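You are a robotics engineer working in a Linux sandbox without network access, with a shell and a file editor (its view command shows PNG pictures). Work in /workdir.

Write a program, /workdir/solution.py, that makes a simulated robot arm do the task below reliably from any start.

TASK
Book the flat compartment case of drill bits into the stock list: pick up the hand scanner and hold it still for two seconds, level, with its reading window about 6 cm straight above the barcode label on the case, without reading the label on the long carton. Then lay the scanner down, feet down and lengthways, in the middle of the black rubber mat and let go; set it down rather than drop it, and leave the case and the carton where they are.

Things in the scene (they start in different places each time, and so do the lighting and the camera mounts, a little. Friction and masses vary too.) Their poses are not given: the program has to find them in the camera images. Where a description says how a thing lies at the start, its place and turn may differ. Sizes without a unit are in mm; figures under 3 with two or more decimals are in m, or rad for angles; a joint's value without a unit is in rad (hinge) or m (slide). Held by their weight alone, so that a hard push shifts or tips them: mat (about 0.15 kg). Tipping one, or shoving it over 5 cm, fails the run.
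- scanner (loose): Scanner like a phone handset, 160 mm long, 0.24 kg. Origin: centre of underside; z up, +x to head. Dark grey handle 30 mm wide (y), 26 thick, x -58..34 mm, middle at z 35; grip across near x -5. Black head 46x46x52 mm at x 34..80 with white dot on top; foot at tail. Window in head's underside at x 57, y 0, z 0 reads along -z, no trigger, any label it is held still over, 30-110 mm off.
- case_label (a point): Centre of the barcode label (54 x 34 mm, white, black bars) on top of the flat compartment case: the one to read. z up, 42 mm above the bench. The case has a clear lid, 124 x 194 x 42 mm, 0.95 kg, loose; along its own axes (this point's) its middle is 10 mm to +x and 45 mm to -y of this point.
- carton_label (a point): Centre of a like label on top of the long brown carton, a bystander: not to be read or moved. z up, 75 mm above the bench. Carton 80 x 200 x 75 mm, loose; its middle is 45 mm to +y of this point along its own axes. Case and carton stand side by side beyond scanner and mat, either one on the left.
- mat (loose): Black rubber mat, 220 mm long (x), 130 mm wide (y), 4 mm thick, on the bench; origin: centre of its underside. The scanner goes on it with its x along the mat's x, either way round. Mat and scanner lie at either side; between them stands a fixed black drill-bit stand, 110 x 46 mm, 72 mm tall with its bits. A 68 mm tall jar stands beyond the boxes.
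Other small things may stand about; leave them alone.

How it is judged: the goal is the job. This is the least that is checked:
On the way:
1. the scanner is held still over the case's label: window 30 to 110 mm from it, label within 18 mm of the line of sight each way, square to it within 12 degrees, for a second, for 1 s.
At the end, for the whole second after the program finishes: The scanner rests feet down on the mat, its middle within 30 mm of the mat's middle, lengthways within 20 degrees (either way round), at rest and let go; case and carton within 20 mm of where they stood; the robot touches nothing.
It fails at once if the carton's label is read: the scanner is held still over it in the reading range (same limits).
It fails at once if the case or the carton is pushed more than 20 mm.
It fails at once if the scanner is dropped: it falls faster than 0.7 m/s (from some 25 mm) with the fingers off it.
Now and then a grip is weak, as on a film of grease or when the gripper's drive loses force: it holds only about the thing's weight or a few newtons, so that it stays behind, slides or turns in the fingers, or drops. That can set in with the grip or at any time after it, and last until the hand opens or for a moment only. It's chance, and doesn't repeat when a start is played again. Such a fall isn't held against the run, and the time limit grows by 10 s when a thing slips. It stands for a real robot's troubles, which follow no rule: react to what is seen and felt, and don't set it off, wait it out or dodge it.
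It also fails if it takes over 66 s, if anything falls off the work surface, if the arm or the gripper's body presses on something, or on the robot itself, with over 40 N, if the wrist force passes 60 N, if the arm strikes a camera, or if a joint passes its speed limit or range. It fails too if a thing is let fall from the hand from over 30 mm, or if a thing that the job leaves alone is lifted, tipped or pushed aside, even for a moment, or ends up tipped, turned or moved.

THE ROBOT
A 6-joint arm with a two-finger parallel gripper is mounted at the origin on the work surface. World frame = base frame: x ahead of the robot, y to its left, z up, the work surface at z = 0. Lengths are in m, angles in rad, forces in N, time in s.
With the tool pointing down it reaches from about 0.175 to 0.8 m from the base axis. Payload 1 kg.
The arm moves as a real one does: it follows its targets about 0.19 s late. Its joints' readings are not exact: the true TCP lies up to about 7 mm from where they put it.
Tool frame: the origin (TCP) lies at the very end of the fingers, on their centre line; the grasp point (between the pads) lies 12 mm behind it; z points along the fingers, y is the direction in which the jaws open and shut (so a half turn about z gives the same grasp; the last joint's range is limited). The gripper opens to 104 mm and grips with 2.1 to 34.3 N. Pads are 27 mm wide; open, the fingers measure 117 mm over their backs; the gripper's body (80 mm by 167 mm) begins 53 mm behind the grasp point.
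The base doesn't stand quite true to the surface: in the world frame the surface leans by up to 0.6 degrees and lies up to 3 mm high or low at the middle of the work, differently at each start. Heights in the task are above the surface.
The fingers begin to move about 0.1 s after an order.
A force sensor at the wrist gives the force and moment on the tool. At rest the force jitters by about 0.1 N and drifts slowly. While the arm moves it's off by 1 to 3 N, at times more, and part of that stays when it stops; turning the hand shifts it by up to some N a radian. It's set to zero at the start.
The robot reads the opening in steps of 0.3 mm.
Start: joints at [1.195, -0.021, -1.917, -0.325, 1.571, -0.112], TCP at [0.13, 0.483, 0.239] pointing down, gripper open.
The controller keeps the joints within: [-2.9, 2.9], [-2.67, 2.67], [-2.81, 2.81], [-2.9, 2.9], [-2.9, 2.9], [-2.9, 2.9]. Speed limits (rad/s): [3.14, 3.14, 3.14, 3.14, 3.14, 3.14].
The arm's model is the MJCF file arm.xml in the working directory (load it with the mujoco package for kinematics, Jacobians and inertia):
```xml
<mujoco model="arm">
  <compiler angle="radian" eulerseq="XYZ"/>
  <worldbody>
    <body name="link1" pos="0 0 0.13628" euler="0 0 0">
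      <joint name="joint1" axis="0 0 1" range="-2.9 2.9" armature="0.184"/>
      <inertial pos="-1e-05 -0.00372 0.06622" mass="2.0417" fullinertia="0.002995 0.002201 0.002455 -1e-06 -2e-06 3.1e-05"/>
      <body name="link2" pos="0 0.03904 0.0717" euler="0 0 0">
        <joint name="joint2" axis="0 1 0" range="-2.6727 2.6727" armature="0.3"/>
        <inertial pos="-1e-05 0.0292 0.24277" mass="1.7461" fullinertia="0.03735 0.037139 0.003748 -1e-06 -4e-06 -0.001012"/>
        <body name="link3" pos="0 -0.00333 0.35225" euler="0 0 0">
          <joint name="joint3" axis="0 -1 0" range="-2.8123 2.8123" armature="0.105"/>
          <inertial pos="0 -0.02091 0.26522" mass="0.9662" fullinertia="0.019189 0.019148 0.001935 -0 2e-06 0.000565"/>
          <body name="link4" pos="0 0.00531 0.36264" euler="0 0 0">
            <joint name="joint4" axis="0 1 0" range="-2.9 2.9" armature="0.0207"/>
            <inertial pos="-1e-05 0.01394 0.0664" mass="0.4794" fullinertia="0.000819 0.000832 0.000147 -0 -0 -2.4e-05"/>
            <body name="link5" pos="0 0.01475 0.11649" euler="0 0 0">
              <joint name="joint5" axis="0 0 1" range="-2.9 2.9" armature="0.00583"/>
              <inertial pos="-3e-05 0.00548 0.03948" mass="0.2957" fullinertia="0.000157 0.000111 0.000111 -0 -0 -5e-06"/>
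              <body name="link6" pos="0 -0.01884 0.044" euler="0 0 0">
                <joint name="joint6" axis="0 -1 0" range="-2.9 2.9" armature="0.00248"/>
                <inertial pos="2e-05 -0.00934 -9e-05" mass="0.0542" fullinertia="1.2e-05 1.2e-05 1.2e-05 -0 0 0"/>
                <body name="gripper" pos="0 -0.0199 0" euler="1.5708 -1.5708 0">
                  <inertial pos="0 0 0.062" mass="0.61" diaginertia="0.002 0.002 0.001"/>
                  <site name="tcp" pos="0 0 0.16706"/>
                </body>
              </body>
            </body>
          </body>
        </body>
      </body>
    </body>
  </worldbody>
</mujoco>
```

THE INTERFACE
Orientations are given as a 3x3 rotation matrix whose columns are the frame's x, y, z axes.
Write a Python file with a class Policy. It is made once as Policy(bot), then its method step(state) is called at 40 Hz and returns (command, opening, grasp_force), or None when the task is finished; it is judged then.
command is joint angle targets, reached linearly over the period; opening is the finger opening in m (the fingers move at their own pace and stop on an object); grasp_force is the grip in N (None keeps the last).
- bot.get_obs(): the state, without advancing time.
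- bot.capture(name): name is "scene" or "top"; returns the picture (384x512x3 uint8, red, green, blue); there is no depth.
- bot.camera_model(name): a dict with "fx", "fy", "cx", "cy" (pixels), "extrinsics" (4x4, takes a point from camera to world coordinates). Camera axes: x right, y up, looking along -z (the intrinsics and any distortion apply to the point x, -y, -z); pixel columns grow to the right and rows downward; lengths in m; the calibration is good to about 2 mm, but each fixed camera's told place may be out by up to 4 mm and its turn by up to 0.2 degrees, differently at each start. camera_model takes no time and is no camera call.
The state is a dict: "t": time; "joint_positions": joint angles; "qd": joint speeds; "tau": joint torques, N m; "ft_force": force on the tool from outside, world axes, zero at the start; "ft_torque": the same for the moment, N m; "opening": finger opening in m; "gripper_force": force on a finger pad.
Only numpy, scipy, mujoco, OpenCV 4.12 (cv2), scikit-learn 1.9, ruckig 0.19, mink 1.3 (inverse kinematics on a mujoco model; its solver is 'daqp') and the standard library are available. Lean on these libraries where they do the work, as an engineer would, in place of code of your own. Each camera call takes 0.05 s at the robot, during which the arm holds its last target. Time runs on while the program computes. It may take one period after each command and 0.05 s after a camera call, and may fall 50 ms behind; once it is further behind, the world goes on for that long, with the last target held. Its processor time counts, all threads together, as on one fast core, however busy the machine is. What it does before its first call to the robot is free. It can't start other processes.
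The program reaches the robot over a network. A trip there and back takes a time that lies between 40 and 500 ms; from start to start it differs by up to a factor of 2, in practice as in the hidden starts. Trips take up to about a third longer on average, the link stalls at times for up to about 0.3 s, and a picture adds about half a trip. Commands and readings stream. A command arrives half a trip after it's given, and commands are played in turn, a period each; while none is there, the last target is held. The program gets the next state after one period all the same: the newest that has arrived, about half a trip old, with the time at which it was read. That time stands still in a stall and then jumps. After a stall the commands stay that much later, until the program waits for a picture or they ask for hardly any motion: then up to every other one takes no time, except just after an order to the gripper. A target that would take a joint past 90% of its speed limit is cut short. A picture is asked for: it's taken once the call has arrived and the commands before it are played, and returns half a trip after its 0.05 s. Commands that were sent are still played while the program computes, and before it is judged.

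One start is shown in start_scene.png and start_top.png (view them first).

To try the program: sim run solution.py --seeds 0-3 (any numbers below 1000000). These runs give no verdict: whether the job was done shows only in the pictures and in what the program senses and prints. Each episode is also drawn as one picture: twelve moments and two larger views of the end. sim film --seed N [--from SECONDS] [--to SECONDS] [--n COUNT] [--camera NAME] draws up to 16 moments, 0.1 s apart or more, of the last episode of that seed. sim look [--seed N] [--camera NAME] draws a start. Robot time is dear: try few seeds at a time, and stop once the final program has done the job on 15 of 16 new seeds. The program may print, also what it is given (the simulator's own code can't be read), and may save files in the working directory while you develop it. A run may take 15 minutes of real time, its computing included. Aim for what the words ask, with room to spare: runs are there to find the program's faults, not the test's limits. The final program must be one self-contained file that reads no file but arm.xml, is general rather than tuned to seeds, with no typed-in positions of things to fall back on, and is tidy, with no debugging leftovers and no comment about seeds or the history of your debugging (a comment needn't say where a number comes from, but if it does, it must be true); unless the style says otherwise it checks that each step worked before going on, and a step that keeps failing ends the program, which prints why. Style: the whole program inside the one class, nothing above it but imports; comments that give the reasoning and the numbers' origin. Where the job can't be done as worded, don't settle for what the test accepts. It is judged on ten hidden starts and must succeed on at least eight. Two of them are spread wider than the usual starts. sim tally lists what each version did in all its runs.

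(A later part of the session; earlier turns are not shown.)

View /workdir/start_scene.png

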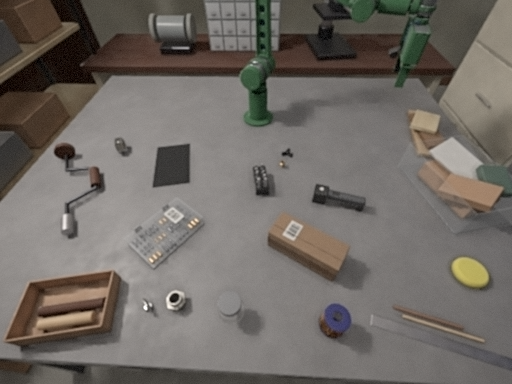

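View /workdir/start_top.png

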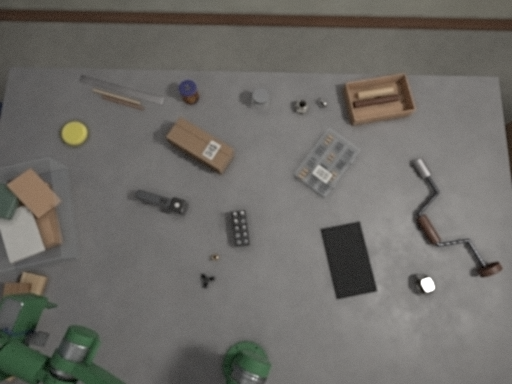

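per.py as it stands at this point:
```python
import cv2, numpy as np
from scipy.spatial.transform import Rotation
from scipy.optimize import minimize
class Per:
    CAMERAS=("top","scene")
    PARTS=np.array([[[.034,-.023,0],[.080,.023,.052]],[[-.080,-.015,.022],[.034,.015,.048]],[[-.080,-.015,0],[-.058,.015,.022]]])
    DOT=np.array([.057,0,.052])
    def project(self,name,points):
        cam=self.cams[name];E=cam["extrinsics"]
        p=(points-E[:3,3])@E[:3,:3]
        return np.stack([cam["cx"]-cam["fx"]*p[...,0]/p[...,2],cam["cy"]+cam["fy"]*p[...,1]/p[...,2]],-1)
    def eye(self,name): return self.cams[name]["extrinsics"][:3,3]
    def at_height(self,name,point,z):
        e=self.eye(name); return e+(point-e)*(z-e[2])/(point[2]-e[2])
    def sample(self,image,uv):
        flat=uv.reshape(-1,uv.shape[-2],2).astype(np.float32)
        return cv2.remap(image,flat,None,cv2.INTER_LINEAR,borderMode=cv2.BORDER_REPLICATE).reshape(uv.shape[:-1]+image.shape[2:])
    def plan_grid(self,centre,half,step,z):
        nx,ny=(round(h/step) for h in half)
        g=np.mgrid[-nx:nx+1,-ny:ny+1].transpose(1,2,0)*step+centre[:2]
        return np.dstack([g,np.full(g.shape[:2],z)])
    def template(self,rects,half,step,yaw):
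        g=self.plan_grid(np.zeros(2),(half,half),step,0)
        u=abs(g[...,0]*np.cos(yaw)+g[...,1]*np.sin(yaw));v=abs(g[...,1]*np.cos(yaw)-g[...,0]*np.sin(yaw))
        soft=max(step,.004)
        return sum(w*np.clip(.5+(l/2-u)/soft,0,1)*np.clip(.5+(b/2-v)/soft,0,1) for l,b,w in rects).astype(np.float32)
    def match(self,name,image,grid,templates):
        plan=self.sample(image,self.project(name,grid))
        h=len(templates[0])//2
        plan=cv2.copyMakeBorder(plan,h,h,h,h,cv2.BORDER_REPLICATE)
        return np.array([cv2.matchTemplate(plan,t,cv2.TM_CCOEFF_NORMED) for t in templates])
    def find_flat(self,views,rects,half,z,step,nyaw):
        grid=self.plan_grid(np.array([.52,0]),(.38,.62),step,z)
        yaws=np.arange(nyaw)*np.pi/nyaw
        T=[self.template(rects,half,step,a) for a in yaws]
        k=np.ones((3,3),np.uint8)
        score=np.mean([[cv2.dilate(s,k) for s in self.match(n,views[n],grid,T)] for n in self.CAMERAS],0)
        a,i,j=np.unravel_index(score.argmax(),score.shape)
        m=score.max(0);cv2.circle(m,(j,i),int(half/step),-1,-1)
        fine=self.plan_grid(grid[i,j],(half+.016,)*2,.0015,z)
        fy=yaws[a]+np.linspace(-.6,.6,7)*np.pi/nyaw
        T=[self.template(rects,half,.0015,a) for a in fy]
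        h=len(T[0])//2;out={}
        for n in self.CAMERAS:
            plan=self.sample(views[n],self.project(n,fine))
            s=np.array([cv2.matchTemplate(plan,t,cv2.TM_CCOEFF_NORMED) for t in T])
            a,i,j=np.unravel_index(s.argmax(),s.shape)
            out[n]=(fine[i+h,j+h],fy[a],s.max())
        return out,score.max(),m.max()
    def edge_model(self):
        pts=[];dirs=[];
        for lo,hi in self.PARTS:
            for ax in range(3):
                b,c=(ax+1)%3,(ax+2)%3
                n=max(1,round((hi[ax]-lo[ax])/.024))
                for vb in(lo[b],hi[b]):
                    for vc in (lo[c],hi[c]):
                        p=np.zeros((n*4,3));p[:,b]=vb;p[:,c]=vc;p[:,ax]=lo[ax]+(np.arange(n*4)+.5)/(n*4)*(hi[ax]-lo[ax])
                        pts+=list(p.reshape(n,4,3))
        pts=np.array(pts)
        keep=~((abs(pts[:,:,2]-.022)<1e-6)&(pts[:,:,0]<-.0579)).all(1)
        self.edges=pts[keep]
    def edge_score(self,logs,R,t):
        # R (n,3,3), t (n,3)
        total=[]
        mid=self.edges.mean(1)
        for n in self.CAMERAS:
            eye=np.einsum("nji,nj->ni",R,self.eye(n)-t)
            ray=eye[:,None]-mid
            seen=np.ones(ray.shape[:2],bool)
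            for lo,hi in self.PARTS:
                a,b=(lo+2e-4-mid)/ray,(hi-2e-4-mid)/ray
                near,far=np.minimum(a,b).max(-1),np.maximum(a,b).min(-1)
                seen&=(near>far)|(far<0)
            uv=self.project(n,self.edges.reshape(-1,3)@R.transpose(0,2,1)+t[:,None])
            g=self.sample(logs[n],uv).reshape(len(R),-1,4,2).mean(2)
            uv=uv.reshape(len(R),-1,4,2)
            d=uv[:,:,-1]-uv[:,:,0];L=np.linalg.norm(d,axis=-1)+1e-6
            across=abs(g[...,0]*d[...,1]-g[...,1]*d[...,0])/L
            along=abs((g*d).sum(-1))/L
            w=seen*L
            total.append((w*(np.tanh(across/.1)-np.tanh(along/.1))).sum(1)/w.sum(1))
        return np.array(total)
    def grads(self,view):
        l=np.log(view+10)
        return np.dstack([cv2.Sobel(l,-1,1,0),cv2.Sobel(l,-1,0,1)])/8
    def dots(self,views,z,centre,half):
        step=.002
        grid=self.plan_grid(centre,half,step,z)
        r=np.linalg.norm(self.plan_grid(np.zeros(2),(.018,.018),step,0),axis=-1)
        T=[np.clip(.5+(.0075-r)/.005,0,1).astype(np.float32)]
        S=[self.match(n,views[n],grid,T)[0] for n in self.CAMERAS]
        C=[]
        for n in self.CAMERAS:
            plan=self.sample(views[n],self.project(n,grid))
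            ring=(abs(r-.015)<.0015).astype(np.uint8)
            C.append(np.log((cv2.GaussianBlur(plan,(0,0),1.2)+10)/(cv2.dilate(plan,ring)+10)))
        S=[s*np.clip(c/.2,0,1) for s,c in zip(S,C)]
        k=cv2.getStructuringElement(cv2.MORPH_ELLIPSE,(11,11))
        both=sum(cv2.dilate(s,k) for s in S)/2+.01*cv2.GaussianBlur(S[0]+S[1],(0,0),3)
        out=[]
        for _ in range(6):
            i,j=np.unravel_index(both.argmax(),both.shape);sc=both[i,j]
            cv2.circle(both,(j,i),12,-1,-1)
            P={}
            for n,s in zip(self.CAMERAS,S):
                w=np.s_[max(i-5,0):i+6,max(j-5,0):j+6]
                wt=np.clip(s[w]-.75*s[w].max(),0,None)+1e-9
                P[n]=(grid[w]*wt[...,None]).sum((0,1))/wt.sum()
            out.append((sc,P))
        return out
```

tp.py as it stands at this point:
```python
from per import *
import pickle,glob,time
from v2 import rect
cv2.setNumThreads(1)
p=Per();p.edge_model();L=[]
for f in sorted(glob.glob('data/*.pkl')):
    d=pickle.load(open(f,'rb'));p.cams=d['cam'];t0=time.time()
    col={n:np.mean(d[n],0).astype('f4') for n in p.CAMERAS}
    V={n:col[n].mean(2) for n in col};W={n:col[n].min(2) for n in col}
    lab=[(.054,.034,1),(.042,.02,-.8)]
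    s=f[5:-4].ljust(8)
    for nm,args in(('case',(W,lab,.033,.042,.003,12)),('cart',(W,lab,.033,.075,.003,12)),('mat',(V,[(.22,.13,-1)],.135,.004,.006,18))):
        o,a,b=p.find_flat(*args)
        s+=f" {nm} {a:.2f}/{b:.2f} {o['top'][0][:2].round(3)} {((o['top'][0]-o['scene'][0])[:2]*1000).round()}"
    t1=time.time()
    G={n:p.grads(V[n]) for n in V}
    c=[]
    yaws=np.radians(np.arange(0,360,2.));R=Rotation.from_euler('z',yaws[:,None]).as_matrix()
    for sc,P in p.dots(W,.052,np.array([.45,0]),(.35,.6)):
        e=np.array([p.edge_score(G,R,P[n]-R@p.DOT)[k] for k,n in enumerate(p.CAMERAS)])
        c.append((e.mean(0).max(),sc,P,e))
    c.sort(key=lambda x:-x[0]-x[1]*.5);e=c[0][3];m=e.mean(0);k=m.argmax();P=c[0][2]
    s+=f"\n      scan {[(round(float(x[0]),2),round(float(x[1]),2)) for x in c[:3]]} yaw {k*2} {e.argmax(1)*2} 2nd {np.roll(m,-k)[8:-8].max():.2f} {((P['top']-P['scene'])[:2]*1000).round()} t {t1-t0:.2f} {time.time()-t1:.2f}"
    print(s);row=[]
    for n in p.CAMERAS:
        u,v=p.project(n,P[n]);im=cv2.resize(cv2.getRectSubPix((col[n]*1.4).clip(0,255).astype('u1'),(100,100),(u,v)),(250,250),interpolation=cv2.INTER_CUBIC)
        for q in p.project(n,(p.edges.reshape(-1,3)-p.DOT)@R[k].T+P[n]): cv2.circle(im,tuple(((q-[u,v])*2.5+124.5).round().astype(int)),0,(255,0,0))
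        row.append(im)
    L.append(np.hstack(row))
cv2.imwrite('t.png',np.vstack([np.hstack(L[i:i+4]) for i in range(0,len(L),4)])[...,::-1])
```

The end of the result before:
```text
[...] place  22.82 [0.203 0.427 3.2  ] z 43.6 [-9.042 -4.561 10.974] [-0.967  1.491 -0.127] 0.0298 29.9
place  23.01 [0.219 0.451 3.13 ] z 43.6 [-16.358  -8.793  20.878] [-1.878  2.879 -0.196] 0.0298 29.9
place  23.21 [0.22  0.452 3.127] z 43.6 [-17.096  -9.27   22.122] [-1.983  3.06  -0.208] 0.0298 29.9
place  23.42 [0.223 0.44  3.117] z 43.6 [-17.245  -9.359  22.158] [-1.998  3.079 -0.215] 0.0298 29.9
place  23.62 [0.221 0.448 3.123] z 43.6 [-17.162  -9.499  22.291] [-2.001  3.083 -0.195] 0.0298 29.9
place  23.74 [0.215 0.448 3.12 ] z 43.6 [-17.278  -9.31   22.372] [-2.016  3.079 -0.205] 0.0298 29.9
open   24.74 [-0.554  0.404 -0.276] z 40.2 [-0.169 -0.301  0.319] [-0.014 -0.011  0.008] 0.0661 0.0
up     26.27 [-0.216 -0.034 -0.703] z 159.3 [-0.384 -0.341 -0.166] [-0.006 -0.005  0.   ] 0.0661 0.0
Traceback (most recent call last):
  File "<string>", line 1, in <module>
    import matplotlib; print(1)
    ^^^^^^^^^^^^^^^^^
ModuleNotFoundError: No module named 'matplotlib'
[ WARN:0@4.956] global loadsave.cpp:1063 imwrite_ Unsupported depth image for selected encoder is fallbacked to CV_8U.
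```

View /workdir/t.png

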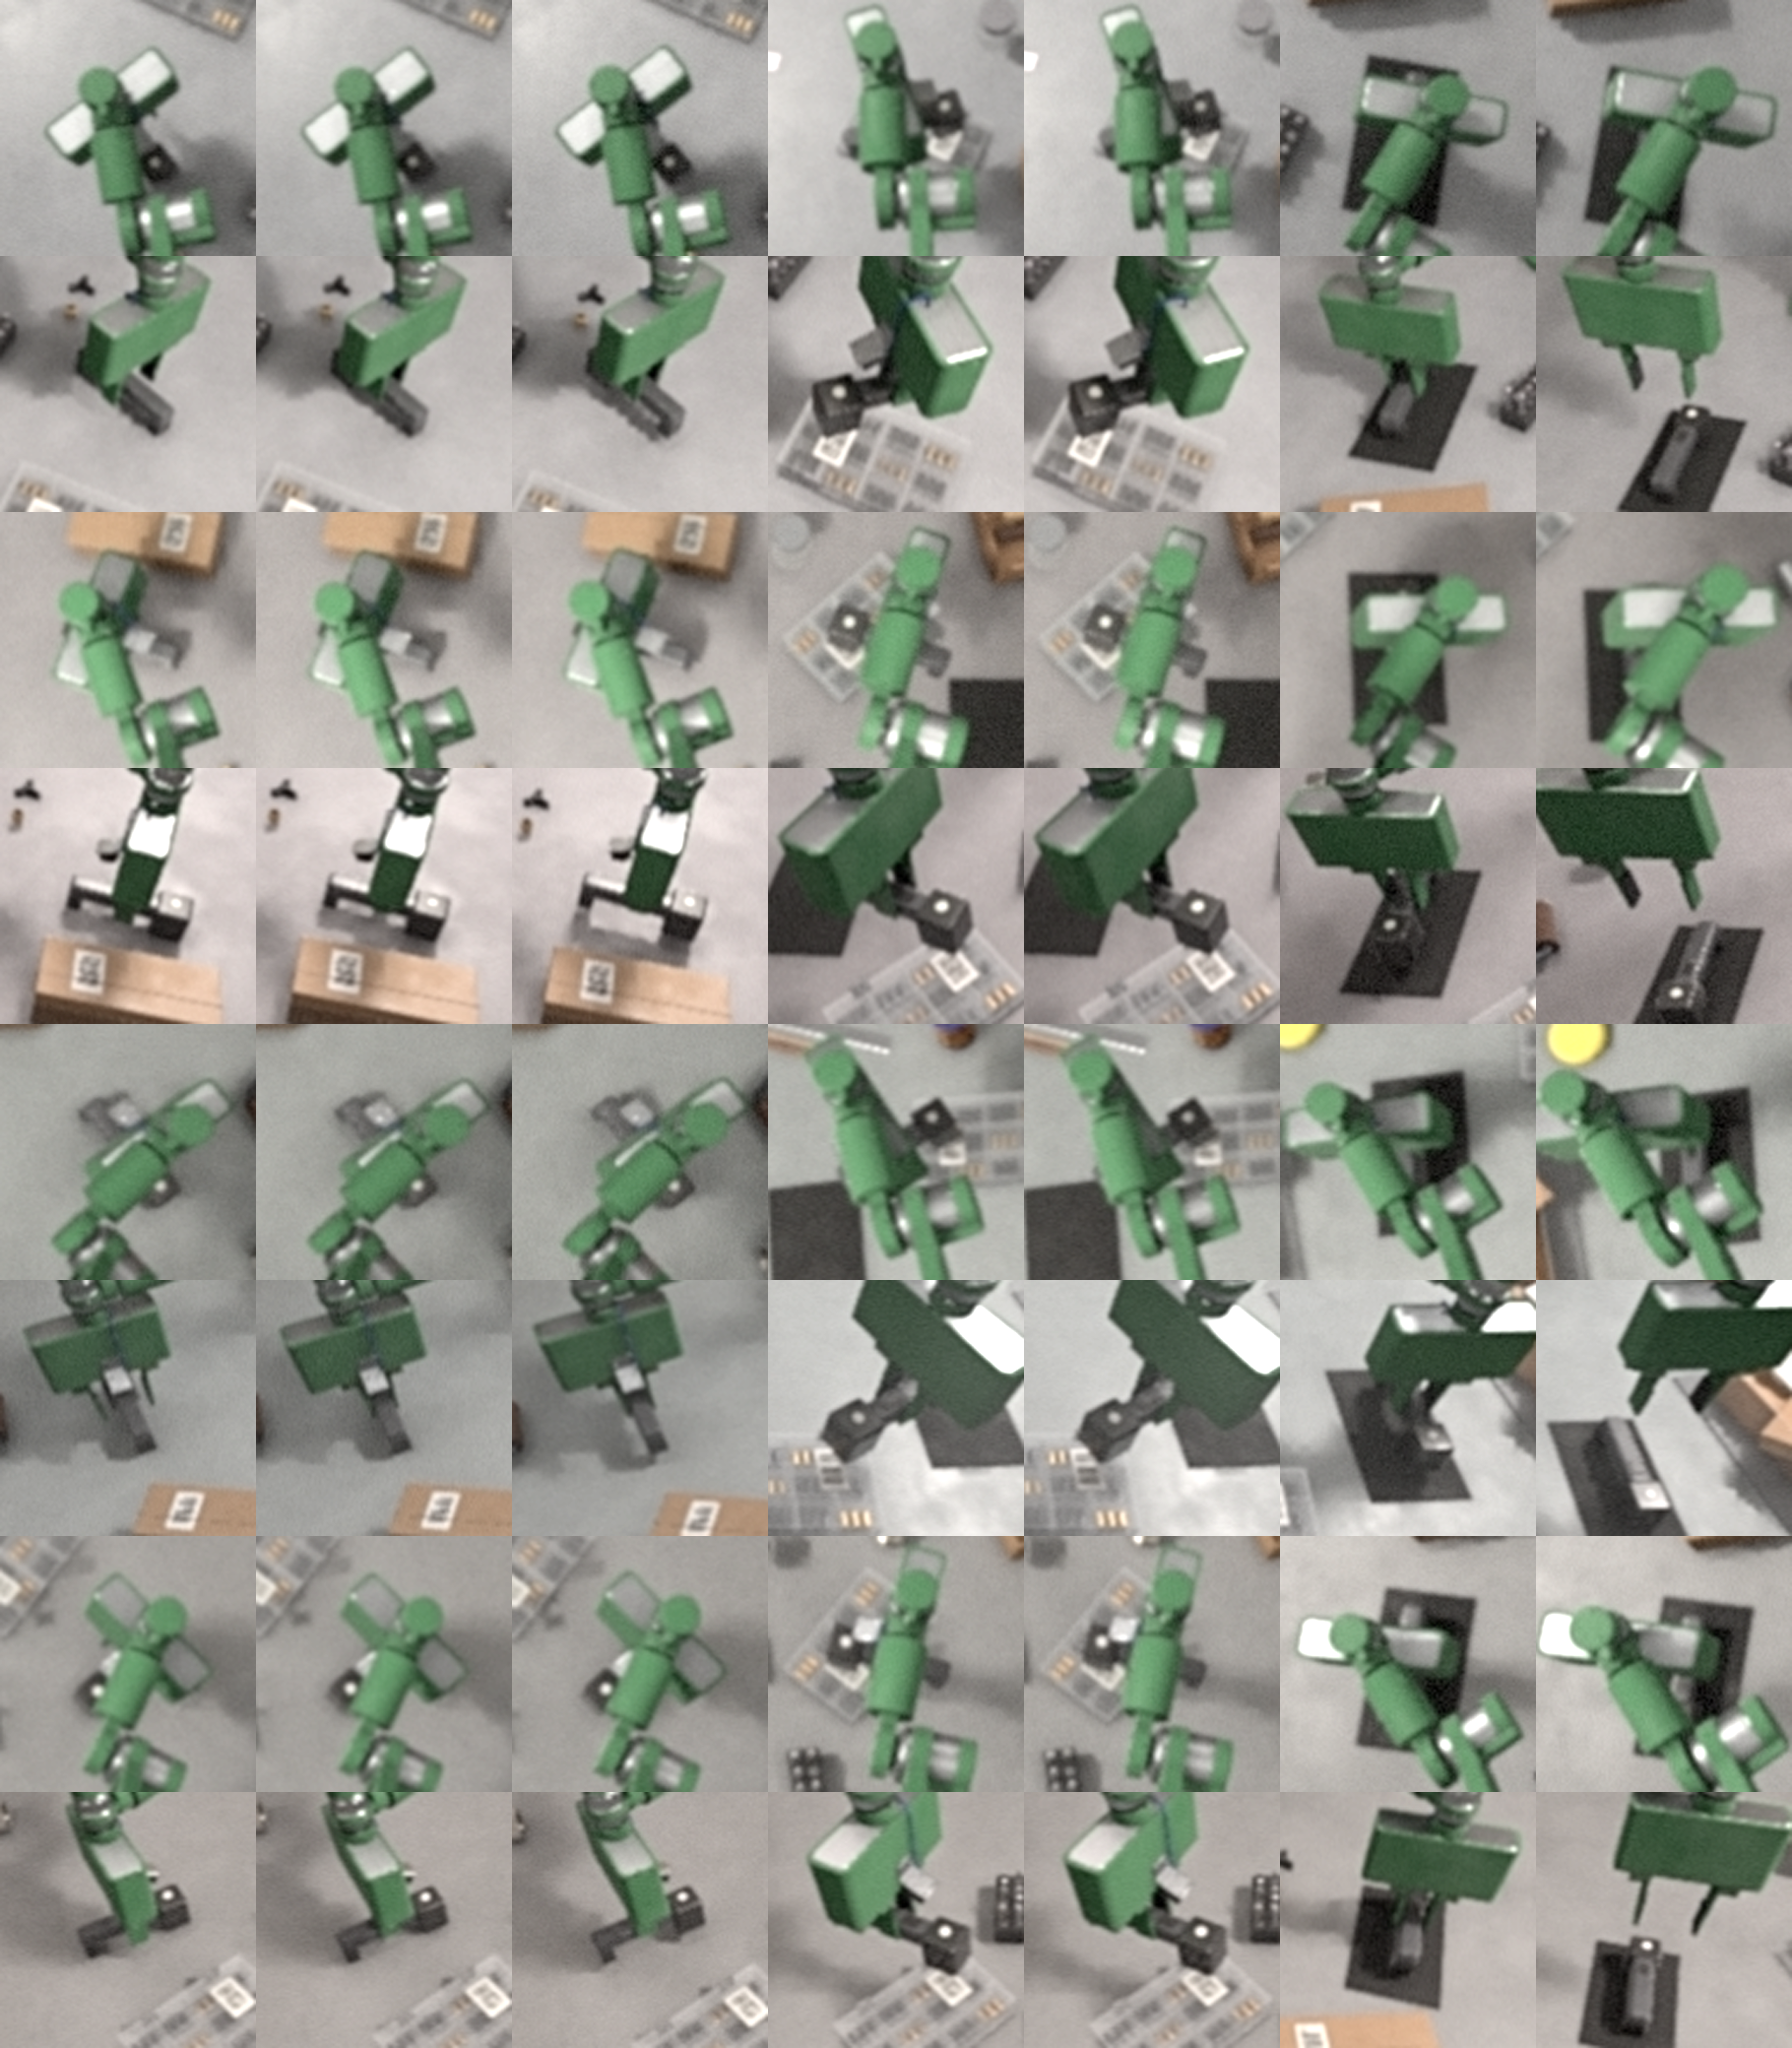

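```bash
cd /workdir; cat > solution.py <<'E'
import cv2
import mink
import mujoco
import numpy as np
import ruckig
from scipy.spatial.transform import Rotation


class Policy:
    """Picks up the scanner, holds it over the case's label and lays it on the mat.

    The job is a generator that yields once per control period. Things are found by
    fitting their known shapes in both cameras. The hand is steered by its grasp point
    and by (yaw, pitch, roll), where no pitch and no roll means pointing straight down.
    """

    class Setback(Exception):
        """A step did not work; the scanner has to be found and gripped afresh."""

    class GiveUp(Exception):
        """The job cannot go on."""

    PERIOD = 0.025
    CAMERAS = ("top", "scene")
    MAX_GRIPS = 5  # more would not fit into the time limit

    # Shapes from the task. The scanner is three boxes (head, handle, tail foot), each
    # given by its low and high corner.
    PARTS = np.array([[[0.034, -0.023, 0.0], [0.080, 0.023, 0.052]],
                      [[-0.080, -0.015, 0.022], [0.034, 0.015, 0.048]],
                      [[-0.080, -0.015, 0.0], [-0.058, 0.015, 0.022]]])
    DOT = np.array([0.057, 0.0, 0.052])  # on the head, straight above the window
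    DOT_RADIUS = 0.0075  # judged from the pictures
    HANDLE_WIDTH = 0.030
    LABEL_HEIGHT = 0.042
    MAT_THICKNESS = 0.004
    READ_GAP = 0.060
    READ_TIME = 2.2  # the two seconds asked for, and a little over
    # Flat patterns as (length, width, brightness) of stacked rectangles. The size of
    # the label's field of bars is judged from the pictures.
    LABEL = ((0.054, 0.034, 1.0), (0.042, 0.020, -0.8))
    MAT = ((0.220, 0.130, -1.0),)
    # Centre and half size of the searched area: the arm's reach ahead of its base.
    AREA = (np.array([0.5, 0.0]), (0.38, 0.62))

    # The grip, in the scanner's frame. It is 5 mm nearer the head than the task's hint,
    # as the wrist sensor puts the centre of mass near x = +12 mm; the 27 mm pads still
    # clear the head by 20 mm.
    GRIP = np.array([0.0, 0.0, 0.035])
    TCP_AHEAD = 0.012
    OPEN = 0.066  # 18 mm each side for arm and camera error, yet slim beside neighbours
    FIRM = 32.0
    YIELDING = 12.0  # still safe for 2.4 N of weight, but lets a crooked scanner pivot
    # The underside travels 55 mm over the carton, the tallest thing on the way, which is
    # about how far the head sinks if the scanner swings down in the fingers.
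    CARRY_Z = 0.165
    MAX_TWIST = 2.5  # joint 6's 2.9 rad, less up to 0.3 from the wrist's side offset
    MAX_REACH = 0.78

    # Least fit that counts as found; each lies between what true and false matches
    # scored in trial pictures.
    MIN_MAT, MIN_LABEL, MIN_DOT, MIN_EDGES = 0.80, 0.62, 0.55, 0.27

    def __init__(self, bot):
        self.bot = bot
        self.model = mujoco.MjModel.from_xml_path("arm.xml")
        self.target = mink.Configuration(self.model)
        self.actual = mink.Configuration(self.model)
        self.task = mink.FrameTask("tcp", "site", position_cost=1.0, orientation_cost=0.3)
        self.planner = ruckig.Ruckig(6)
        self.edges = self.scanner_edges()
        self.opening, self.force = self.OPEN, self.FIRM
        self.holding = False
        self.forces = []
        self.job = self.run()

    def step(self, state):
        self.state = state
        self.forces = self.forces[-7:] + [np.array(state["ft_force"])]
        try:
            next(self.job)
        except StopIteration:
            return None
        except self.GiveUp as why:
            print(f"Giving up: {why}")
            return None
        return self.target.q.copy(), self.opening, self.force

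    # ------------------------------------------------------------------ the job

    def run(self):
        self.cameras = {name: dict(self.bot.camera_model(name)) for name in self.CAMERAS}
        self.target.update(np.array(self.state["joint_positions"]))
        self.lookout = self.hand_point(self.target)  # from here the arm hides nothing
        axis = self.target.get_transform_frame_to_world("tcp", "site").rotation().as_matrix()[:, 0]
        self.lookout_yaw = np.arctan2(axis[1], axis[0])
        self.coords = self.to_coords(self.lookout, self.lookout_yaw)
        self.rates = np.zeros((2, 6))

        views = yield from self.survey()
        scanner = yield from self.find_scanner(views)
        was_read = False
        for _ in range(self.MAX_GRIPS):
            try:
                yield from self.pick(*scanner)
                if not was_read:
                    yield from self.read_label()
                    was_read = True
                yield from self.lay_on_mat()
            except self.Setback as why:
                print(f"{self.state['t']:.1f} s: {why}")
                yield from self.free_the_hand()
            yield from self.withdraw()
            scanner = yield from self.find_scanner(self.look())
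            if was_read and self.lies_on_mat(*scanner):
                print("Done: the label was read and the scanner lies on the mat.")
                return
        left = "the scanner is not on the mat" if was_read else "the label is not read"
        raise self.GiveUp(f"{left} after {self.MAX_GRIPS} grips")

    def survey(self):
        """Finds the mat and the case's label; returns the pictures that showed them."""
        for frames in (1, 3):
            views = self.look(frames)
            mat, self.mat_yaw, fit = self.find_flat(views, self.MAT, self.MAT_THICKNESS / 2, 0.006)
            missing = "the mat"
            if fit > self.MIN_MAT:
                self.mat = self.reconcile_cameras(mat)
                self.label, _, fit = self.find_flat(views, self.LABEL, self.LABEL_HEIGHT, 0.003)
                missing = "the case's label"
                if fit > self.MIN_LABEL:
                    return views
            yield from self.tick()
        raise self.GiveUp(f"cannot find {missing}")

    def find_scanner(self, views):
        """The resting scanner's (origin, rotation), with a second, cleaner look if needed."""
        found = self.fit_scanner(views)
        if found is None:
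            yield from self.wait(0.5)
            found = self.fit_scanner(self.look(3))
        if found is None:
            raise self.GiveUp("cannot find the scanner with its dot upwards")
        return found

    def pick(self, origin, rotation):
        point = origin + rotation.apply(self.GRIP)
        if not 0.2 < np.hypot(*point[:2]) < 0.8:
            raise self.GiveUp("the scanner is out of reach")
        yaw, pitch, roll = rotation.as_euler("ZYX")
        # A bracket on the hand's -x side can hide the dot, so the head goes to +x unless
        # the wrist cannot turn that far.
        self.flip = 0.0
        if abs(self.to_coords(point, yaw)[3]) > self.MAX_TWIST:
            self.flip, yaw, pitch, roll = np.pi, yaw + np.pi, -pitch, -roll
        above = point + rotation.apply([0, 0, 0.085])

        self.opening, self.force = self.OPEN, self.FIRM
        yield from self.move(above, yaw, pitch, roll, speed=0.45)
        yield from self.settle()
        self.empty_force = self.felt()
        # The last 30 mm, where a finger could land on something, are taken slowly.
        for goal, speed in ((point + rotation.apply([0, 0, 0.035]), 0.15), (point, 0.03)):
            if (yield from self.move(goal, yaw, pitch, roll, speed=speed, stop=self.pressed(5.0))):
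                raise self.Setback("the hand met something on its way down")
        yield from self.settle()

        yield from self.work_fingers(0.0)
        if abs(self.state["opening"] - self.HANDLE_WIDTH) > 0.004:
            raise self.Setback("the fingers did not close on the handle")
        self.holding = True

        # A short trial lift: should the grip not hold, the scanner has not far to fall.
        yield from self.move(point + [0, 0, 0.02], yaw, pitch, roll, speed=0.08)
        yield from self.settle()
        self.look()
        if self.empty_force[2] - self.felt()[2] < 1.0:  # it weighs about 2.4 N
            raise self.Setback("the scanner's weight is not on the hand")
        yield from self.move([*point[:2], max(self.CARRY_Z, point[2] + 0.06)], yaw, speed=0.2)

    def read_label(self):
        label = self.fuse(self.label)
        heading = self.reading_heading(label)
        dot_from_grip = Rotation.from_euler("z", heading).apply(self.DOT - self.GRIP)
        rise = np.array([0, 0, self.READ_GAP + self.DOT[2]])
        point = label + rise - dot_from_grip
        yaw = heading + self.flip
        yield from self.move([*point[:2], self.CARRY_Z], yaw)
        for _ in range(4):
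            yield from self.move(point, yaw, speed=0.1)
            yield from self.settle()
            miss = self.aiming_error(point + dot_from_grip, heading, rise)
            if np.linalg.norm(miss) < 0.004:
                # The hold counts only if the aim is still good when it ends.
                yield from self.wait(self.READ_TIME)
                miss = self.aiming_error(point + dot_from_grip, heading, rise)
                if np.linalg.norm(miss) < 0.007:
                    return
            point = point - miss
        raise self.Setback("the window does not stay over the label")

    def reading_heading(self, label):
        """Head sideways, towards the top camera: then the hand hides the dot from neither camera.

        For a far label the head swings outwards instead, to spare the arm's reach.
        """
        azimuth = np.arctan2(label[1], label[0])
        side = -1.0 if azimuth > -0.1 else 1.0  # the wrist's side offset shifts the divide
        for swing in (1.3, 1.0, 0.7):
            heading = azimuth + side * swing
            hand = label - Rotation.from_euler("z", heading).apply(self.DOT - self.GRIP)
            if np.hypot(*hand[:2]) < self.MAX_REACH:
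                break
        return heading

    def aiming_error(self, expected, heading, rise):
        """How far the held scanner's dot is from its place above the label.

        Dot and label are measured in the same way by the same cameras, so the errors of
        the cameras' mounts and of the arm's joints drop out.
        """
        views = self.look()
        dot = self.find_held_dot(views, expected)
        if not dot:
            raise self.Setback("the scanner has moved in the fingers")
        pitches = np.radians(np.arange(-20, 41, 2))
        turns = Rotation.from_euler("ZY", np.c_[np.full_like(pitches, heading), pitches])
        pitch = pitches[self.edge_fit(views, dot, turns).argmax()]
        if abs(pitch) > np.radians(7):
            raise self.Setback(f"the scanner has tipped by {np.degrees(pitch):.0f} degrees in the fingers")
        if len(dot) == 2:
            return self.triangulate(dot) - self.triangulate(self.label) - rise
        (name, point), = dot.items()  # one camera gives no height: trust the arm for that
        return np.append((point - self.label[name])[:2], 0.0)

    def lay_on_mat(self):
        yaw = self.mat_yaw  # either way round will do; this keeps the wrist in mid-range
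        if abs(self.to_coords(self.mat, yaw)[3]) > np.pi / 2:
            yaw += np.pi
        point, old_yaw = self.hand_target()
        yield from self.move([*point[:2], max(point[2], self.CARRY_Z)], old_yaw)
        yield from self.move([*self.mat[:2], self.CARRY_Z], yaw)
        yield from self.set_down(self.MAT_THICKNESS + self.GRIP[2])

    def set_down(self, rest_z):
        """Lowers the scanner by feel to where its grip should rest at rest_z, and lets go."""
        point, yaw = self.hand_target()
        self.force = self.YIELDING
        yield from self.settle()
        self.empty_force = self.felt()
        # Arm and bench together can be about 12 mm off; that stretch is crept through,
        # since the arm runs some 0.3 s behind and pushes about 8 N per mm.
        if point[2] > rest_z + 0.015:
            yield from self.move([*point[:2], rest_z + 0.015], yaw, speed=0.1)
            yield from self.settle()
        self.empty_force = self.felt()
        if not (yield from self.move([*point[:2], rest_z - 0.015], yaw, speed=0.008, stop=self.pressed(3.0))):
            raise self.Setback("the scanner did not touch down")
        yield from self.back_off()
        self.holding = False
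        yield from self.work_fingers(self.OPEN)

    def free_the_hand(self):
        """After a setback: whatever is still held is set down before the fingers open."""
        try:
            if self.holding:
                point, _ = self.hand_target()
                if point[2] < 0.08:
                    yield from self.set_down(self.GRIP[2])
                else:
                    yield from self.lay_on_mat()
        except self.Setback as why:
            print(f"{self.state['t']:.1f} s: {why}")
        self.holding = False
        yield from self.work_fingers(self.OPEN)

    def withdraw(self):
        point, yaw = self.hand_target()
        yield from self.move([*point[:2], max(point[2] + 0.02, 0.15)], yaw)
        yield from self.move(self.lookout, self.lookout_yaw, speed=0.5)
        yield from self.settle()

    def lies_on_mat(self, origin, rotation):
        yaw, pitch, roll = rotation.as_euler("ZYX")
        return (np.linalg.norm((origin - self.mat)[:2]) < 0.018
                and abs(np.sin(yaw - self.mat_yaw)) < np.sin(np.radians(10))
                and max(abs(pitch), abs(roll)) < np.radians(10))

    # ------------------------------------------------------------------ motion and touch

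    def tick(self):
        yield
        if self.holding and self.state["opening"] < self.HANDLE_WIDTH / 2:
            self.holding = False
            raise self.Setback("the scanner has slipped out of the fingers")

    def wait(self, seconds):
        for _ in range(round(seconds / self.PERIOD)):
            yield from self.tick()

    def settle(self):
        """Waits until the joints report that the arm has arrived, for 1.5 s at most."""
        calm = 0
        for _ in range(60):
            yield from self.tick()
            lag = np.abs(self.state["joint_positions"] - self.target.q).max()
            calm = calm + 1 if lag < 0.004 and np.abs(self.state["qd"]).max() < 0.02 else 0
            if calm >= 6:
                return

    def work_fingers(self, opening):
        """Opens or shuts the fingers and waits until they have stopped, for 2 s at most."""
        self.opening = opening
        seen = []
        for _ in range(80):
            yield from self.tick()
            now = self.state["opening"]
            seen.append(now)
            there = abs(now - opening) < 0.002 or (opening < now and self.state["gripper_force"] > 1.0)
            if there and len(seen) > 8 and np.ptp(seen[-8:]) < 0.0005:
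                return

    def felt(self):
        return np.mean(self.forces, axis=0)

    def pressed(self, limit):
        return lambda: self.state["ft_force"][2] - self.empty_force[2] > limit

    def back_off(self):
        """Takes back the commands that were under way when contact was felt."""
        point, yaw = self.hand_target()
        self.actual.update(np.array(self.state["joint_positions"]))
        yield from self.move([*point[:2], self.hand_point(self.actual)[2]], yaw, speed=0.05)
        yield from self.wait(0.2)

    def hand_point(self, configuration):
        tcp = configuration.get_transform_frame_to_world("tcp", "site")
        return tcp.apply(np.array([0.0, 0.0, -self.TCP_AHEAD]))

    def hand_target(self):
        radius, azimuth, z, twist = self.coords[:4]
        return np.array([radius * np.cos(azimuth), radius * np.sin(azimuth), z]), azimuth + twist

    @staticmethod
    def to_coords(point, yaw, pitch=0.0, roll=0.0):
        """Cylindrical coordinates: paths curve round the base and joint 6 never wraps."""
        azimuth = np.arctan2(point[1], point[0])
        twist = (yaw - azimuth + np.pi) % (2 * np.pi) - np.pi
        return np.array([np.hypot(point[0], point[1]), azimuth, point[2], twist, pitch, roll])

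    def move(self, point, yaw, pitch=0.0, roll=0.0, speed=0.3, stop=None):
        """A jerk-limited move; returns True if `stop` cut it short."""
        plan = ruckig.InputParameter(6)
        plan.current_position = self.coords
        plan.current_velocity, plan.current_acceleration = self.rates
        plan.target_position = self.to_coords(point, yaw, pitch, roll)
        # Gentle enough (0.1 g) to add little to the load on the grip.
        plan.max_velocity = [speed, speed / 0.4, speed, 1.6, 0.8, 0.8]
        plan.max_acceleration = [1.0, 1.8, 1.0, 4.0, 2.0, 2.0]
        plan.max_jerk = [8.0, 14.0, 8.0, 30.0, 15.0, 15.0]
        plan.synchronization = ruckig.Synchronization.Phase
        path = ruckig.Trajectory(6)
        self.planner.calculate(plan, path)
        for t in np.arange(self.PERIOD, path.duration + self.PERIOD, self.PERIOD):
            motion = np.array(path.at_time(min(t, path.duration)))
            self.coords, self.rates = motion[0], motion[1:]
            self.solve_joints()
            yield from self.tick()
            if stop is not None and stop():
                self.rates = np.zeros((2, 6))
                return True
        return False

    def solve_joints(self):
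        point, yaw = self.hand_target()
        turn = Rotation.from_euler("ZYX", [yaw, self.coords[4], self.coords[5] + np.pi]).as_matrix()
        self.task.set_target(mink.SE3.from_rotation_and_translation(
            mink.SO3.from_matrix(turn), point + self.TCP_AHEAD * turn[:, 2]))
        for _ in range(2):  # the last solution is close, so two Newton steps are plenty
            self.target.integrate_inplace(mink.solve_ik(self.target, [self.task], 1.0, "daqp", 1e-5), 1.0)

    # ------------------------------------------------------------------ camera geometry

    def look(self, frames=1):
        return {name: np.mean([self.bot.capture(name) for _ in range(frames)], axis=0, dtype=np.float32)
                for name in self.CAMERAS}

    def eye(self, name):
        return self.cameras[name]["extrinsics"][:3, 3]

    def project(self, name, points):
        camera = self.cameras[name]
        p = (points - self.eye(name)) @ camera["extrinsics"][:3, :3]
        return np.stack([camera["cx"] - camera["fx"] * p[..., 0] / p[..., 2],
                         camera["cy"] + camera["fy"] * p[..., 1] / p[..., 2]], axis=-1)

    def sample(self, name, image, points):
        """The image's values at a 2-D array of world points."""
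        pixels = self.project(name, points).astype(np.float32)
        return cv2.remap(image, pixels, None, cv2.INTER_LINEAR, borderMode=cv2.BORDER_REPLICATE)

    @staticmethod
    def grid(centre, half, step, z=0.0):
        nx, ny = (round(h / step) for h in half)
        xy = np.mgrid[-nx:nx + 1, -ny:ny + 1].transpose(1, 2, 0) * step + centre[:2]
        return np.dstack([xy, np.full(xy.shape[:2], z)])

    # A "sighting" maps each camera's name to a point on its line of sight to a thing.

    def triangulate(self, sighting):
        normal, offset = np.zeros((3, 3)), np.zeros(3)
        for name, point in sighting.items():
            ray = point - self.eye(name)
            across = np.eye(3) - np.outer(ray, ray) / (ray @ ray)
            normal += across
            offset += across @ point
        return np.linalg.solve(normal, offset)

    @staticmethod
    def fuse(sighting):
        """For a thing of known height. The steeper top view suffers less from a wrong one."""
        return 0.6 * sighting["top"] + 0.4 * sighting["scene"]

    def reconcile_cameras(self, sighting):
        """The cameras disagree by up to 13 mm: shifts them to agree on this one thing."""
        agreed = self.fuse(sighting)
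        for name in self.CAMERAS:
            pose = np.array(self.cameras[name]["extrinsics"])
            pose[:3, 3] += agreed - sighting[name]
            self.cameras[name]["extrinsics"] = pose
        return agreed

    # ------------------------------------------------------------------ mat and label

    def stencil(self, pattern, step, yaw):
        half = np.hypot(*pattern[0][:2]) / 2 + 0.003
        local = np.abs(self.grid(np.zeros(2), (half, half), step) @ Rotation.from_euler("z", yaw).as_matrix())
        blur = max(step, 0.004)  # a little over one pixel on the bench
        return sum(level * np.clip(0.5 + (np.array([length, width]) / 2 - local[..., :2]) / blur, 0, 1).prod(-1)
                   for length, width, level in pattern).astype(np.float32)

    def correlate(self, name, view, grid, stencils):
        """Normalised correlation on a level plane, which lighting hardly changes.

        The darkest colour channel is used, so that only white counts as bright.
        """
        plan = self.sample(name, view.min(axis=2), grid)
        plan = np.pad(plan, len(stencils[0]) // 2, mode="edge")
        return np.array([cv2.matchTemplate(plan, s, cv2.TM_CCOEFF_NORMED) for s in stencils])

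    def find_flat(self, views, pattern, z, step):
        """Sighting, yaw and fit of a pattern that lies level at height z.

        Two things rule out the carton's label: being 33 mm higher, it falls on different
        spots of this plane for the two cameras, and it lies amid brown.
        """
        grid = self.grid(*self.AREA, step, z)
        yaws = np.radians(np.arange(0, 180, 10))
        stencils = [self.stencil(pattern, step, yaw) for yaw in yaws]
        slack = np.ones((round(0.009 / step) // 2 * 2 + 3,) * 2, np.uint8)
        fit = np.mean([[cv2.dilate(s, slack) for s in self.correlate(name, views[name], grid, stencils)]
                       for name in self.CAMERAS], axis=0)
        colour = self.sample("top", views["top"], grid)
        brown = (colour[..., 0] > 1.25 * colour[..., 2]).astype(np.float32)
        fit[:, cv2.blur(brown, (round(0.08 / step),) * 2) > 0.35] = -1.0
        k, i, j = np.unravel_index(fit.argmax(), fit.shape)

        step = 0.0015
        yaws = yaws[k] + np.radians(np.arange(-7.5, 8, 1.5))
        stencils = [self.stencil(pattern, step, yaw) for yaw in yaws]
        border = len(stencils[0]) // 2
        grid = self.grid(grid[i, j], (border * step + 0.02,) * 2, step, z)
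        sighting, found = {}, []
        for name in self.CAMERAS:
            fit = self.correlate(name, views[name], grid, stencils)[:, border:-border, border:-border]
            k, i, j = np.unravel_index(fit.argmax(), fit.shape)
            sighting[name] = grid[i + border, j + border]
            found.append((yaws[k], fit.max()))
        return sighting, *np.mean(found, axis=0)

    # ------------------------------------------------------------------ scanner

    def dot_map(self, name, view, grid, step):
        """Likeness to the dot: a white disc, brighter than everything on a ring round it."""
        radius = np.linalg.norm(self.grid(np.zeros(2), (0.018, 0.018), step), axis=-1)
        disc = np.clip(0.5 + (self.DOT_RADIUS - radius) / 0.005, 0, 1).astype(np.float32)
        ring = (np.abs(radius - 2 * self.DOT_RADIUS) < 0.0015).astype(np.uint8)
        plan = self.sample(name, view.min(axis=2), grid) + 10.0
        contrast = np.log(cv2.GaussianBlur(plan, (0, 0), 0.0024 / step) / cv2.dilate(plan, ring))
        return self.correlate(name, view, grid, [disc])[0] * np.clip(contrast / 0.2, 0, 1)

    @staticmethod
    def peak(likeness, grid):
        weight = np.clip(likeness - 0.75 * likeness.max(), 0, None) + 1e-9
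        return np.average(grid.reshape(-1, 3), axis=0, weights=weight.ravel())

    def find_held_dot(self, views, expected):
        """Sighting by those cameras that see the dot within 20 mm of where it should be."""
        grid = self.grid(expected, (0.04, 0.04), 0.001, expected[2])
        inner = np.s_[20:-20, 20:-20]
        maps = {name: self.dot_map(name, views[name], grid, 0.001)[inner] for name in self.CAMERAS}
        return {name: self.peak(m, grid[inner]) for name, m in maps.items() if m.max() > self.MIN_DOT}

    def dot_candidates(self, views, z):
        """The three likeliest dots that both cameras see near height z, as (likeness, sighting)."""
        step = 0.002
        grid = self.grid(*self.AREA, step, z)
        maps = {name: self.dot_map(name, views[name], grid, step) for name in self.CAMERAS}
        slack = cv2.getStructuringElement(cv2.MORPH_ELLIPSE, (11, 11))
        both = np.mean([cv2.dilate(m, slack) for m in maps.values()], axis=0)
        for _ in range(3):
            i, j = np.unravel_index(both.argmax(), both.shape)
            near = np.s_[max(i - 9, 0):i + 10, max(j - 9, 0):j + 10]
            yield both[i, j], {name: self.peak(m[near], grid[near]) for name, m in maps.items()}
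            cv2.circle(both, (int(j), int(i)), 15, -1.0, -1)

    def scanner_edges(self):
        """The boxes' edges in pieces about 24 mm long, each as four points."""
        pieces = []
        for low, high in self.PARTS:
            for axis in range(3):
                count = max(1, round((high - low)[axis] / 0.024))
                along = low[axis] + (high - low)[axis] * (np.arange(4 * count) + 0.5) / (4 * count)
                for first in (low, high):
                    for second in (low, high):
                        line = np.c_[along, np.full_like(along, first[(axis + 1) % 3]),
                                     np.full_like(along, second[(axis + 2) % 3])]
                        pieces.extend(np.roll(line, axis, axis=1).reshape(count, 4, 3))
        pieces = np.array(pieces)
        foot_top = self.PARTS[2, 1]  # foot and handle meet flush, with no edge to see
        seam = ((pieces[..., 2] == foot_top[2]) & (pieces[..., 0] <= foot_top[0])).all(axis=1)
        return pieces[~seam]

    def edge_fit(self, views, dot, turns):
        """How well the scanner's edges fit the pictures, for each of its turns about the dot.

        Edges are used, not darkness: the scanner's shadow can be as dark as its handle,
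        and glare can make it brighter than the bench.
        """
        turns = turns.as_matrix()
        middles = self.edges.mean(axis=1)
        fits = []
        for name, point in dot.items():
            origins = point - turns @ self.DOT
            rays = np.einsum("nji,nj->ni", turns, self.eye(name) - origins)[:, None] - middles
            seen = np.ones(rays.shape[:2], bool)
            for low, high in self.PARTS:  # slab test: is a box between edge and camera?
                a, b = (low + 2e-4 - middles) / rays, (high - 2e-4 - middles) / rays
                enter, leave = np.minimum(a, b).max(-1), np.maximum(a, b).min(-1)
                seen &= (enter > leave) | (leave < 0)

            view = views[name]
            shade = np.log(view.mean(axis=2) + 10.0)
            arm = view[..., 1] > 1.2 * np.maximum(view[..., 0], view[..., 2]) + 2.0  # it is green
            arm = cv2.dilate(cv2.medianBlur(arm.astype(np.uint8), 3), np.ones((5, 5), np.uint8))
            slope = np.dstack([cv2.Sobel(shade, -1, 1, 0), cv2.Sobel(shade, -1, 0, 1)]) / 8
            slope[arm > 0] = 0.0

            points = self.edges.reshape(-1, 3) @ turns.transpose(0, 2, 1) + origins[:, None]
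            slope = self.sample(name, slope, points).reshape(len(turns), -1, 4, 2).mean(axis=2)
            run = self.project(name, points[:, 3::4]) - self.project(name, points[:, ::4])
            length = np.linalg.norm(run, axis=-1) + 1e-6
            across = np.abs(slope[..., 0] * run[..., 1] - slope[..., 1] * run[..., 0]) / length
            along = np.abs((slope * run).sum(-1)) / length
            # Saturating at 10 % per pixel keeps one strong edge from outvoting the rest.
            fits.append(np.average(np.tanh(across / 0.1) - np.tanh(along / 0.1), axis=1, weights=seen * length))
        return np.mean(fits, axis=0)

    def best_turn(self, views, dot, yaws, pitches, rolls):
        """(fit, angles) of the best of all combinations of these angles, in degrees."""
        angles = np.stack(np.meshgrid(yaws, pitches, rolls), axis=-1).reshape(-1, 3)
        fit = self.edge_fit(views, dot, Rotation.from_euler("ZYX", angles, degrees=True))
        return fit.max(), angles[fit.argmax()]

    def fit_scanner(self, views):
        """The scanner's (origin, rotation), or None.

        It normally stands on bench or mat; after a fall it may lie on a box or lean on one.
        """
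        candidates = []
        for z in self.DOT[2] + np.array([0.0, 0.025, 0.05, 0.075]):
            for likeness, dot in self.dot_candidates(views, z):
                if likeness > self.MIN_DOT:
                    fit, angles = self.best_turn(views, dot, np.arange(0, 360, 2.0), 0, 0)
                    candidates.append((fit + likeness / 2, fit, angles, dot))
        if not candidates:
            return None
        _, fit, angles, dot = max(candidates, key=lambda c: c[0])

        _, rough = self.best_turn(views, dot, np.arange(0, 360, 6.0), np.arange(-36, 37, 9), (-20, 0, 20))
        tilted_fit, tilted = self.best_turn(views, dot, *(rough[:, None] + np.outer((2, 2, 5), np.arange(-2, 3))))
        point = self.triangulate(dot)
        if tilted_fit > fit + 0.05:  # more freedom always fits a little better
            fit, angles = tilted_fit, tilted
        elif abs(point[2] - self.DOT[2]) < 0.018:
            # On the bench its known height is truer than the cameras' measure of it.
            point = self.fuse({name: p + (p - self.eye(name)) * (self.DOT[2] - p[2]) / (p - self.eye(name))[2]
                               for name, p in dot.items()})
        if fit < self.MIN_EDGES:
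            return None
        rotation = Rotation.from_euler("ZYX", angles, degrees=True)
        return point - rotation.apply(self.DOT), rotation
E
cat > tp.py <<'E'
from solution import *
import pickle,glob,time,sys
cv2.setNumThreads(1)
np.set_printoptions(precision=3,suppress=True,linewidth=200)
p=Policy(None)
for f in sorted(glob.glob('data/*.pkl')):
    d=pickle.load(open(f,'rb'));p.cameras=d['cam'];t0=time.time()
    V={n:d[n][0].astype('f4') for n in p.CAMERAS}
    m,my,mf=p.find_flat(V,p.MAT,.002,.006);mat=p.reconcile_cameras(m)
    l,_,lf=p.find_flat(V,p.LABEL,.042,.003);t1=time.time()
    s=p.fit_scanner(V)
    print(f[5:-4].ljust(8),'%.2f %.2f'%(mf,lf),mat[:2],round(np.degrees(my)),p.triangulate(l),s and (s[0],s[1].as_euler('ZYX',True)),'%.1f %.1f'%(t1-t0,time.time()-t1))
E
OMP_NUM_THREADS=1 python tp.py
```

```text
g0       0.99 0.87 [ 0.5  -0.31] -3 [ 0.651 -0.1    0.044] (array([0.497, 0.243, 0.   ]), array([68.,  0.,  0.])) 4.9 1.9
g014573  0.98 0.84 [0.508 0.258] 171 [ 0.606 -0.208  0.041] (array([ 0.356, -0.243,  0.   ]), array([-164.,    0.,    0.])) 1.1 2.8
g073006  0.97 0.86 [ 0.48 -0.16] 6 [0.676 0.097 0.044] (array([0.505, 0.31 , 0.   ]), array([20.,  0.,  0.])) 0.8 2.2
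g1       0.98 0.83 [0.512 0.4  ] 7 [0.66  0.208 0.038] (array([ 0.382, -0.357,  0.   ]), array([-146.,    0.,    0.])) 0.8 1.3
g138546  0.97 0.84 [0.483 0.281] 10 [ 0.581 -0.127  0.041] (array([ 0.365, -0.358,  0.   ]), array([12.,  0.,  0.])) 0.8 1.7
g194720  0.98 0.84 [ 0.331 -0.332] 2 [ 0.66  -0.021  0.047] (array([0.438, 0.238, 0.   ]), array([-76.,   0.,   0.])) 0.8 1.8
g2       0.98 0.86 [ 0.421 -0.201] 170 [0.702 0.051 0.047] (array([0.479, 0.171, 0.   ]), array([-140.,    0.,    0.])) 1.5 1.7
g3       0.99 0.84 [0.413 0.296] 167 [ 0.603 -0.071  0.042] (array([ 0.474, -0.233,  0.   ]), array([126.,   0.,   0.])) 1.1 1.9
g302239  0.98 0.85 [ 0.371 -0.224] 14 [0.691 0.176 0.044] (array([0.447, 0.267, 0.   ]), array([70.,  0.,  0.])) 0.8 2.5
g339428  0.95 0.86 [0.434 0.18 ] -4 [ 0.684 -0.148  0.042] (array([ 0.488, -0.27 ,  0.   ]), array([-154.,    0.,    0.])) 0.8 1.8
g360284  0.99 0.84 [ 0.492 -0.263] 167 [0.693 0.148 0.047] (array([0.421, 0.118, 0.   ]), array([148.,   0.,   0.])) 0.8 1.6
g370128  0.98 0.83 [0.394 0.229] -4 [0.615 0.208 0.045] (array([ 0.381, -0.183,  0.   ]), array([102.,   0.,   0.])) 0.8 1.6
g416101  0.99 0.84 [ 0.492 -0.161] 10 [0.704 0.086 0.042] (array([0.479, 0.124, 0.   ]), array([-32.,   0.,   0.])) 1.1 2.0
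g441291  0.99 0.84 [ 0.319 -0.359] 12 [ 0.614 -0.189  0.042] (array([0.416, 0.359, 0.   ]), array([96., -2., -5.])) 0.8 1.4
g510457  0.97 0.79 [0.471 0.275] 170 [ 0.58  -0.261  0.043] (array([ 0.36, -0.3 ,  0.  ]), array([-10.,   0.,   0.])) 0.8 1.9
g548475  0.99 0.85 [ 0.35  -0.367] 172 [0.65  0.231 0.05 ] (array([0.526, 0.174, 0.   ]), array([-80.,   0.,   0.])) 0.8 1.5
g552163  0.96 0.81 [0.508 0.307] 170 [ 0.493 -0.174  0.04 ] (array([ 0.343, -0.283,  0.   ]), array([154.,   0.,   0.])) 0.8 1.6
g562102  0.99 0.82 [ 0.38  -0.317] 166 [0.638 0.076 0.042] (array([0.389, 0.351, 0.   ]), array([-176.,    0.,    0.])) 0.8 1.2
g635283  0.97 0.87 [ 0.442 -0.329] 168 [0.618 0.292 0.048] (array([0.392, 0.359, 0.   ]), array([-138.,    0.,    0.])) 0.7 1.6
g645543  0.98 0.82 [0.267 0.323] 8 [0.517 0.184 0.041] (array([ 0.357, -0.372, -0.   ]), array([-118.,    0.,    0.])) 0.8 1.7
g692650  0.98 0.84 [0.419 0.244] 3 [0.599 0.137 0.042] (array([ 0.505, -0.308,  0.   ]), array([-12.,   0.,   0.])) 0.9 1.9
g754955  0.99 0.86 [0.38  0.231] 168 [0.714 0.073 0.04 ] (array([ 0.472, -0.237,  0.   ]), array([172.,   0.,   0.])) 0.7 1.4
g766079  0.95 0.85 [0.418 0.273] -4 [ 0.648 -0.036  0.042] (array([ 0.359, -0.281,  0.   ]), array([-54.,   0.,   0.])) 0.8 1.7
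g826639  0.99 0.85 [ 0.314 -0.327] 10 [ 0.514 -0.192  0.041] (array([0.415, 0.319, 0.   ]), array([160.,   0.,   0.])) 0.7 1.3
g910351  0.98 0.84 [ 0.4   -0.314] 2 [ 0.553 -0.049  0.045] (array([0.417, 0.29 , 0.   ]), array([6., 0., 0.])) 1.8 1.8
g929611  0.97 0.86 [ 0.453 -0.275] 168 [0.597 0.216 0.042] (array([0.33 , 0.297, 0.   ]), array([-134.,    0.,    0.])) 1.6 1.5
g935231  0.97 0.85 [0.468 0.272] 172 [ 0.67  -0.069  0.044] (array([ 0.47 , -0.147,  0.   ]), array([-38.,   0.,   0.])) 2.6 3.0
g935857  0.99 0.84 [ 0.376 -0.329] 9 [0.528 0.08  0.043] (array([0.381, 0.234, 0.   ]), array([-22.,   0.,   0.])) 0.6 2.0
```

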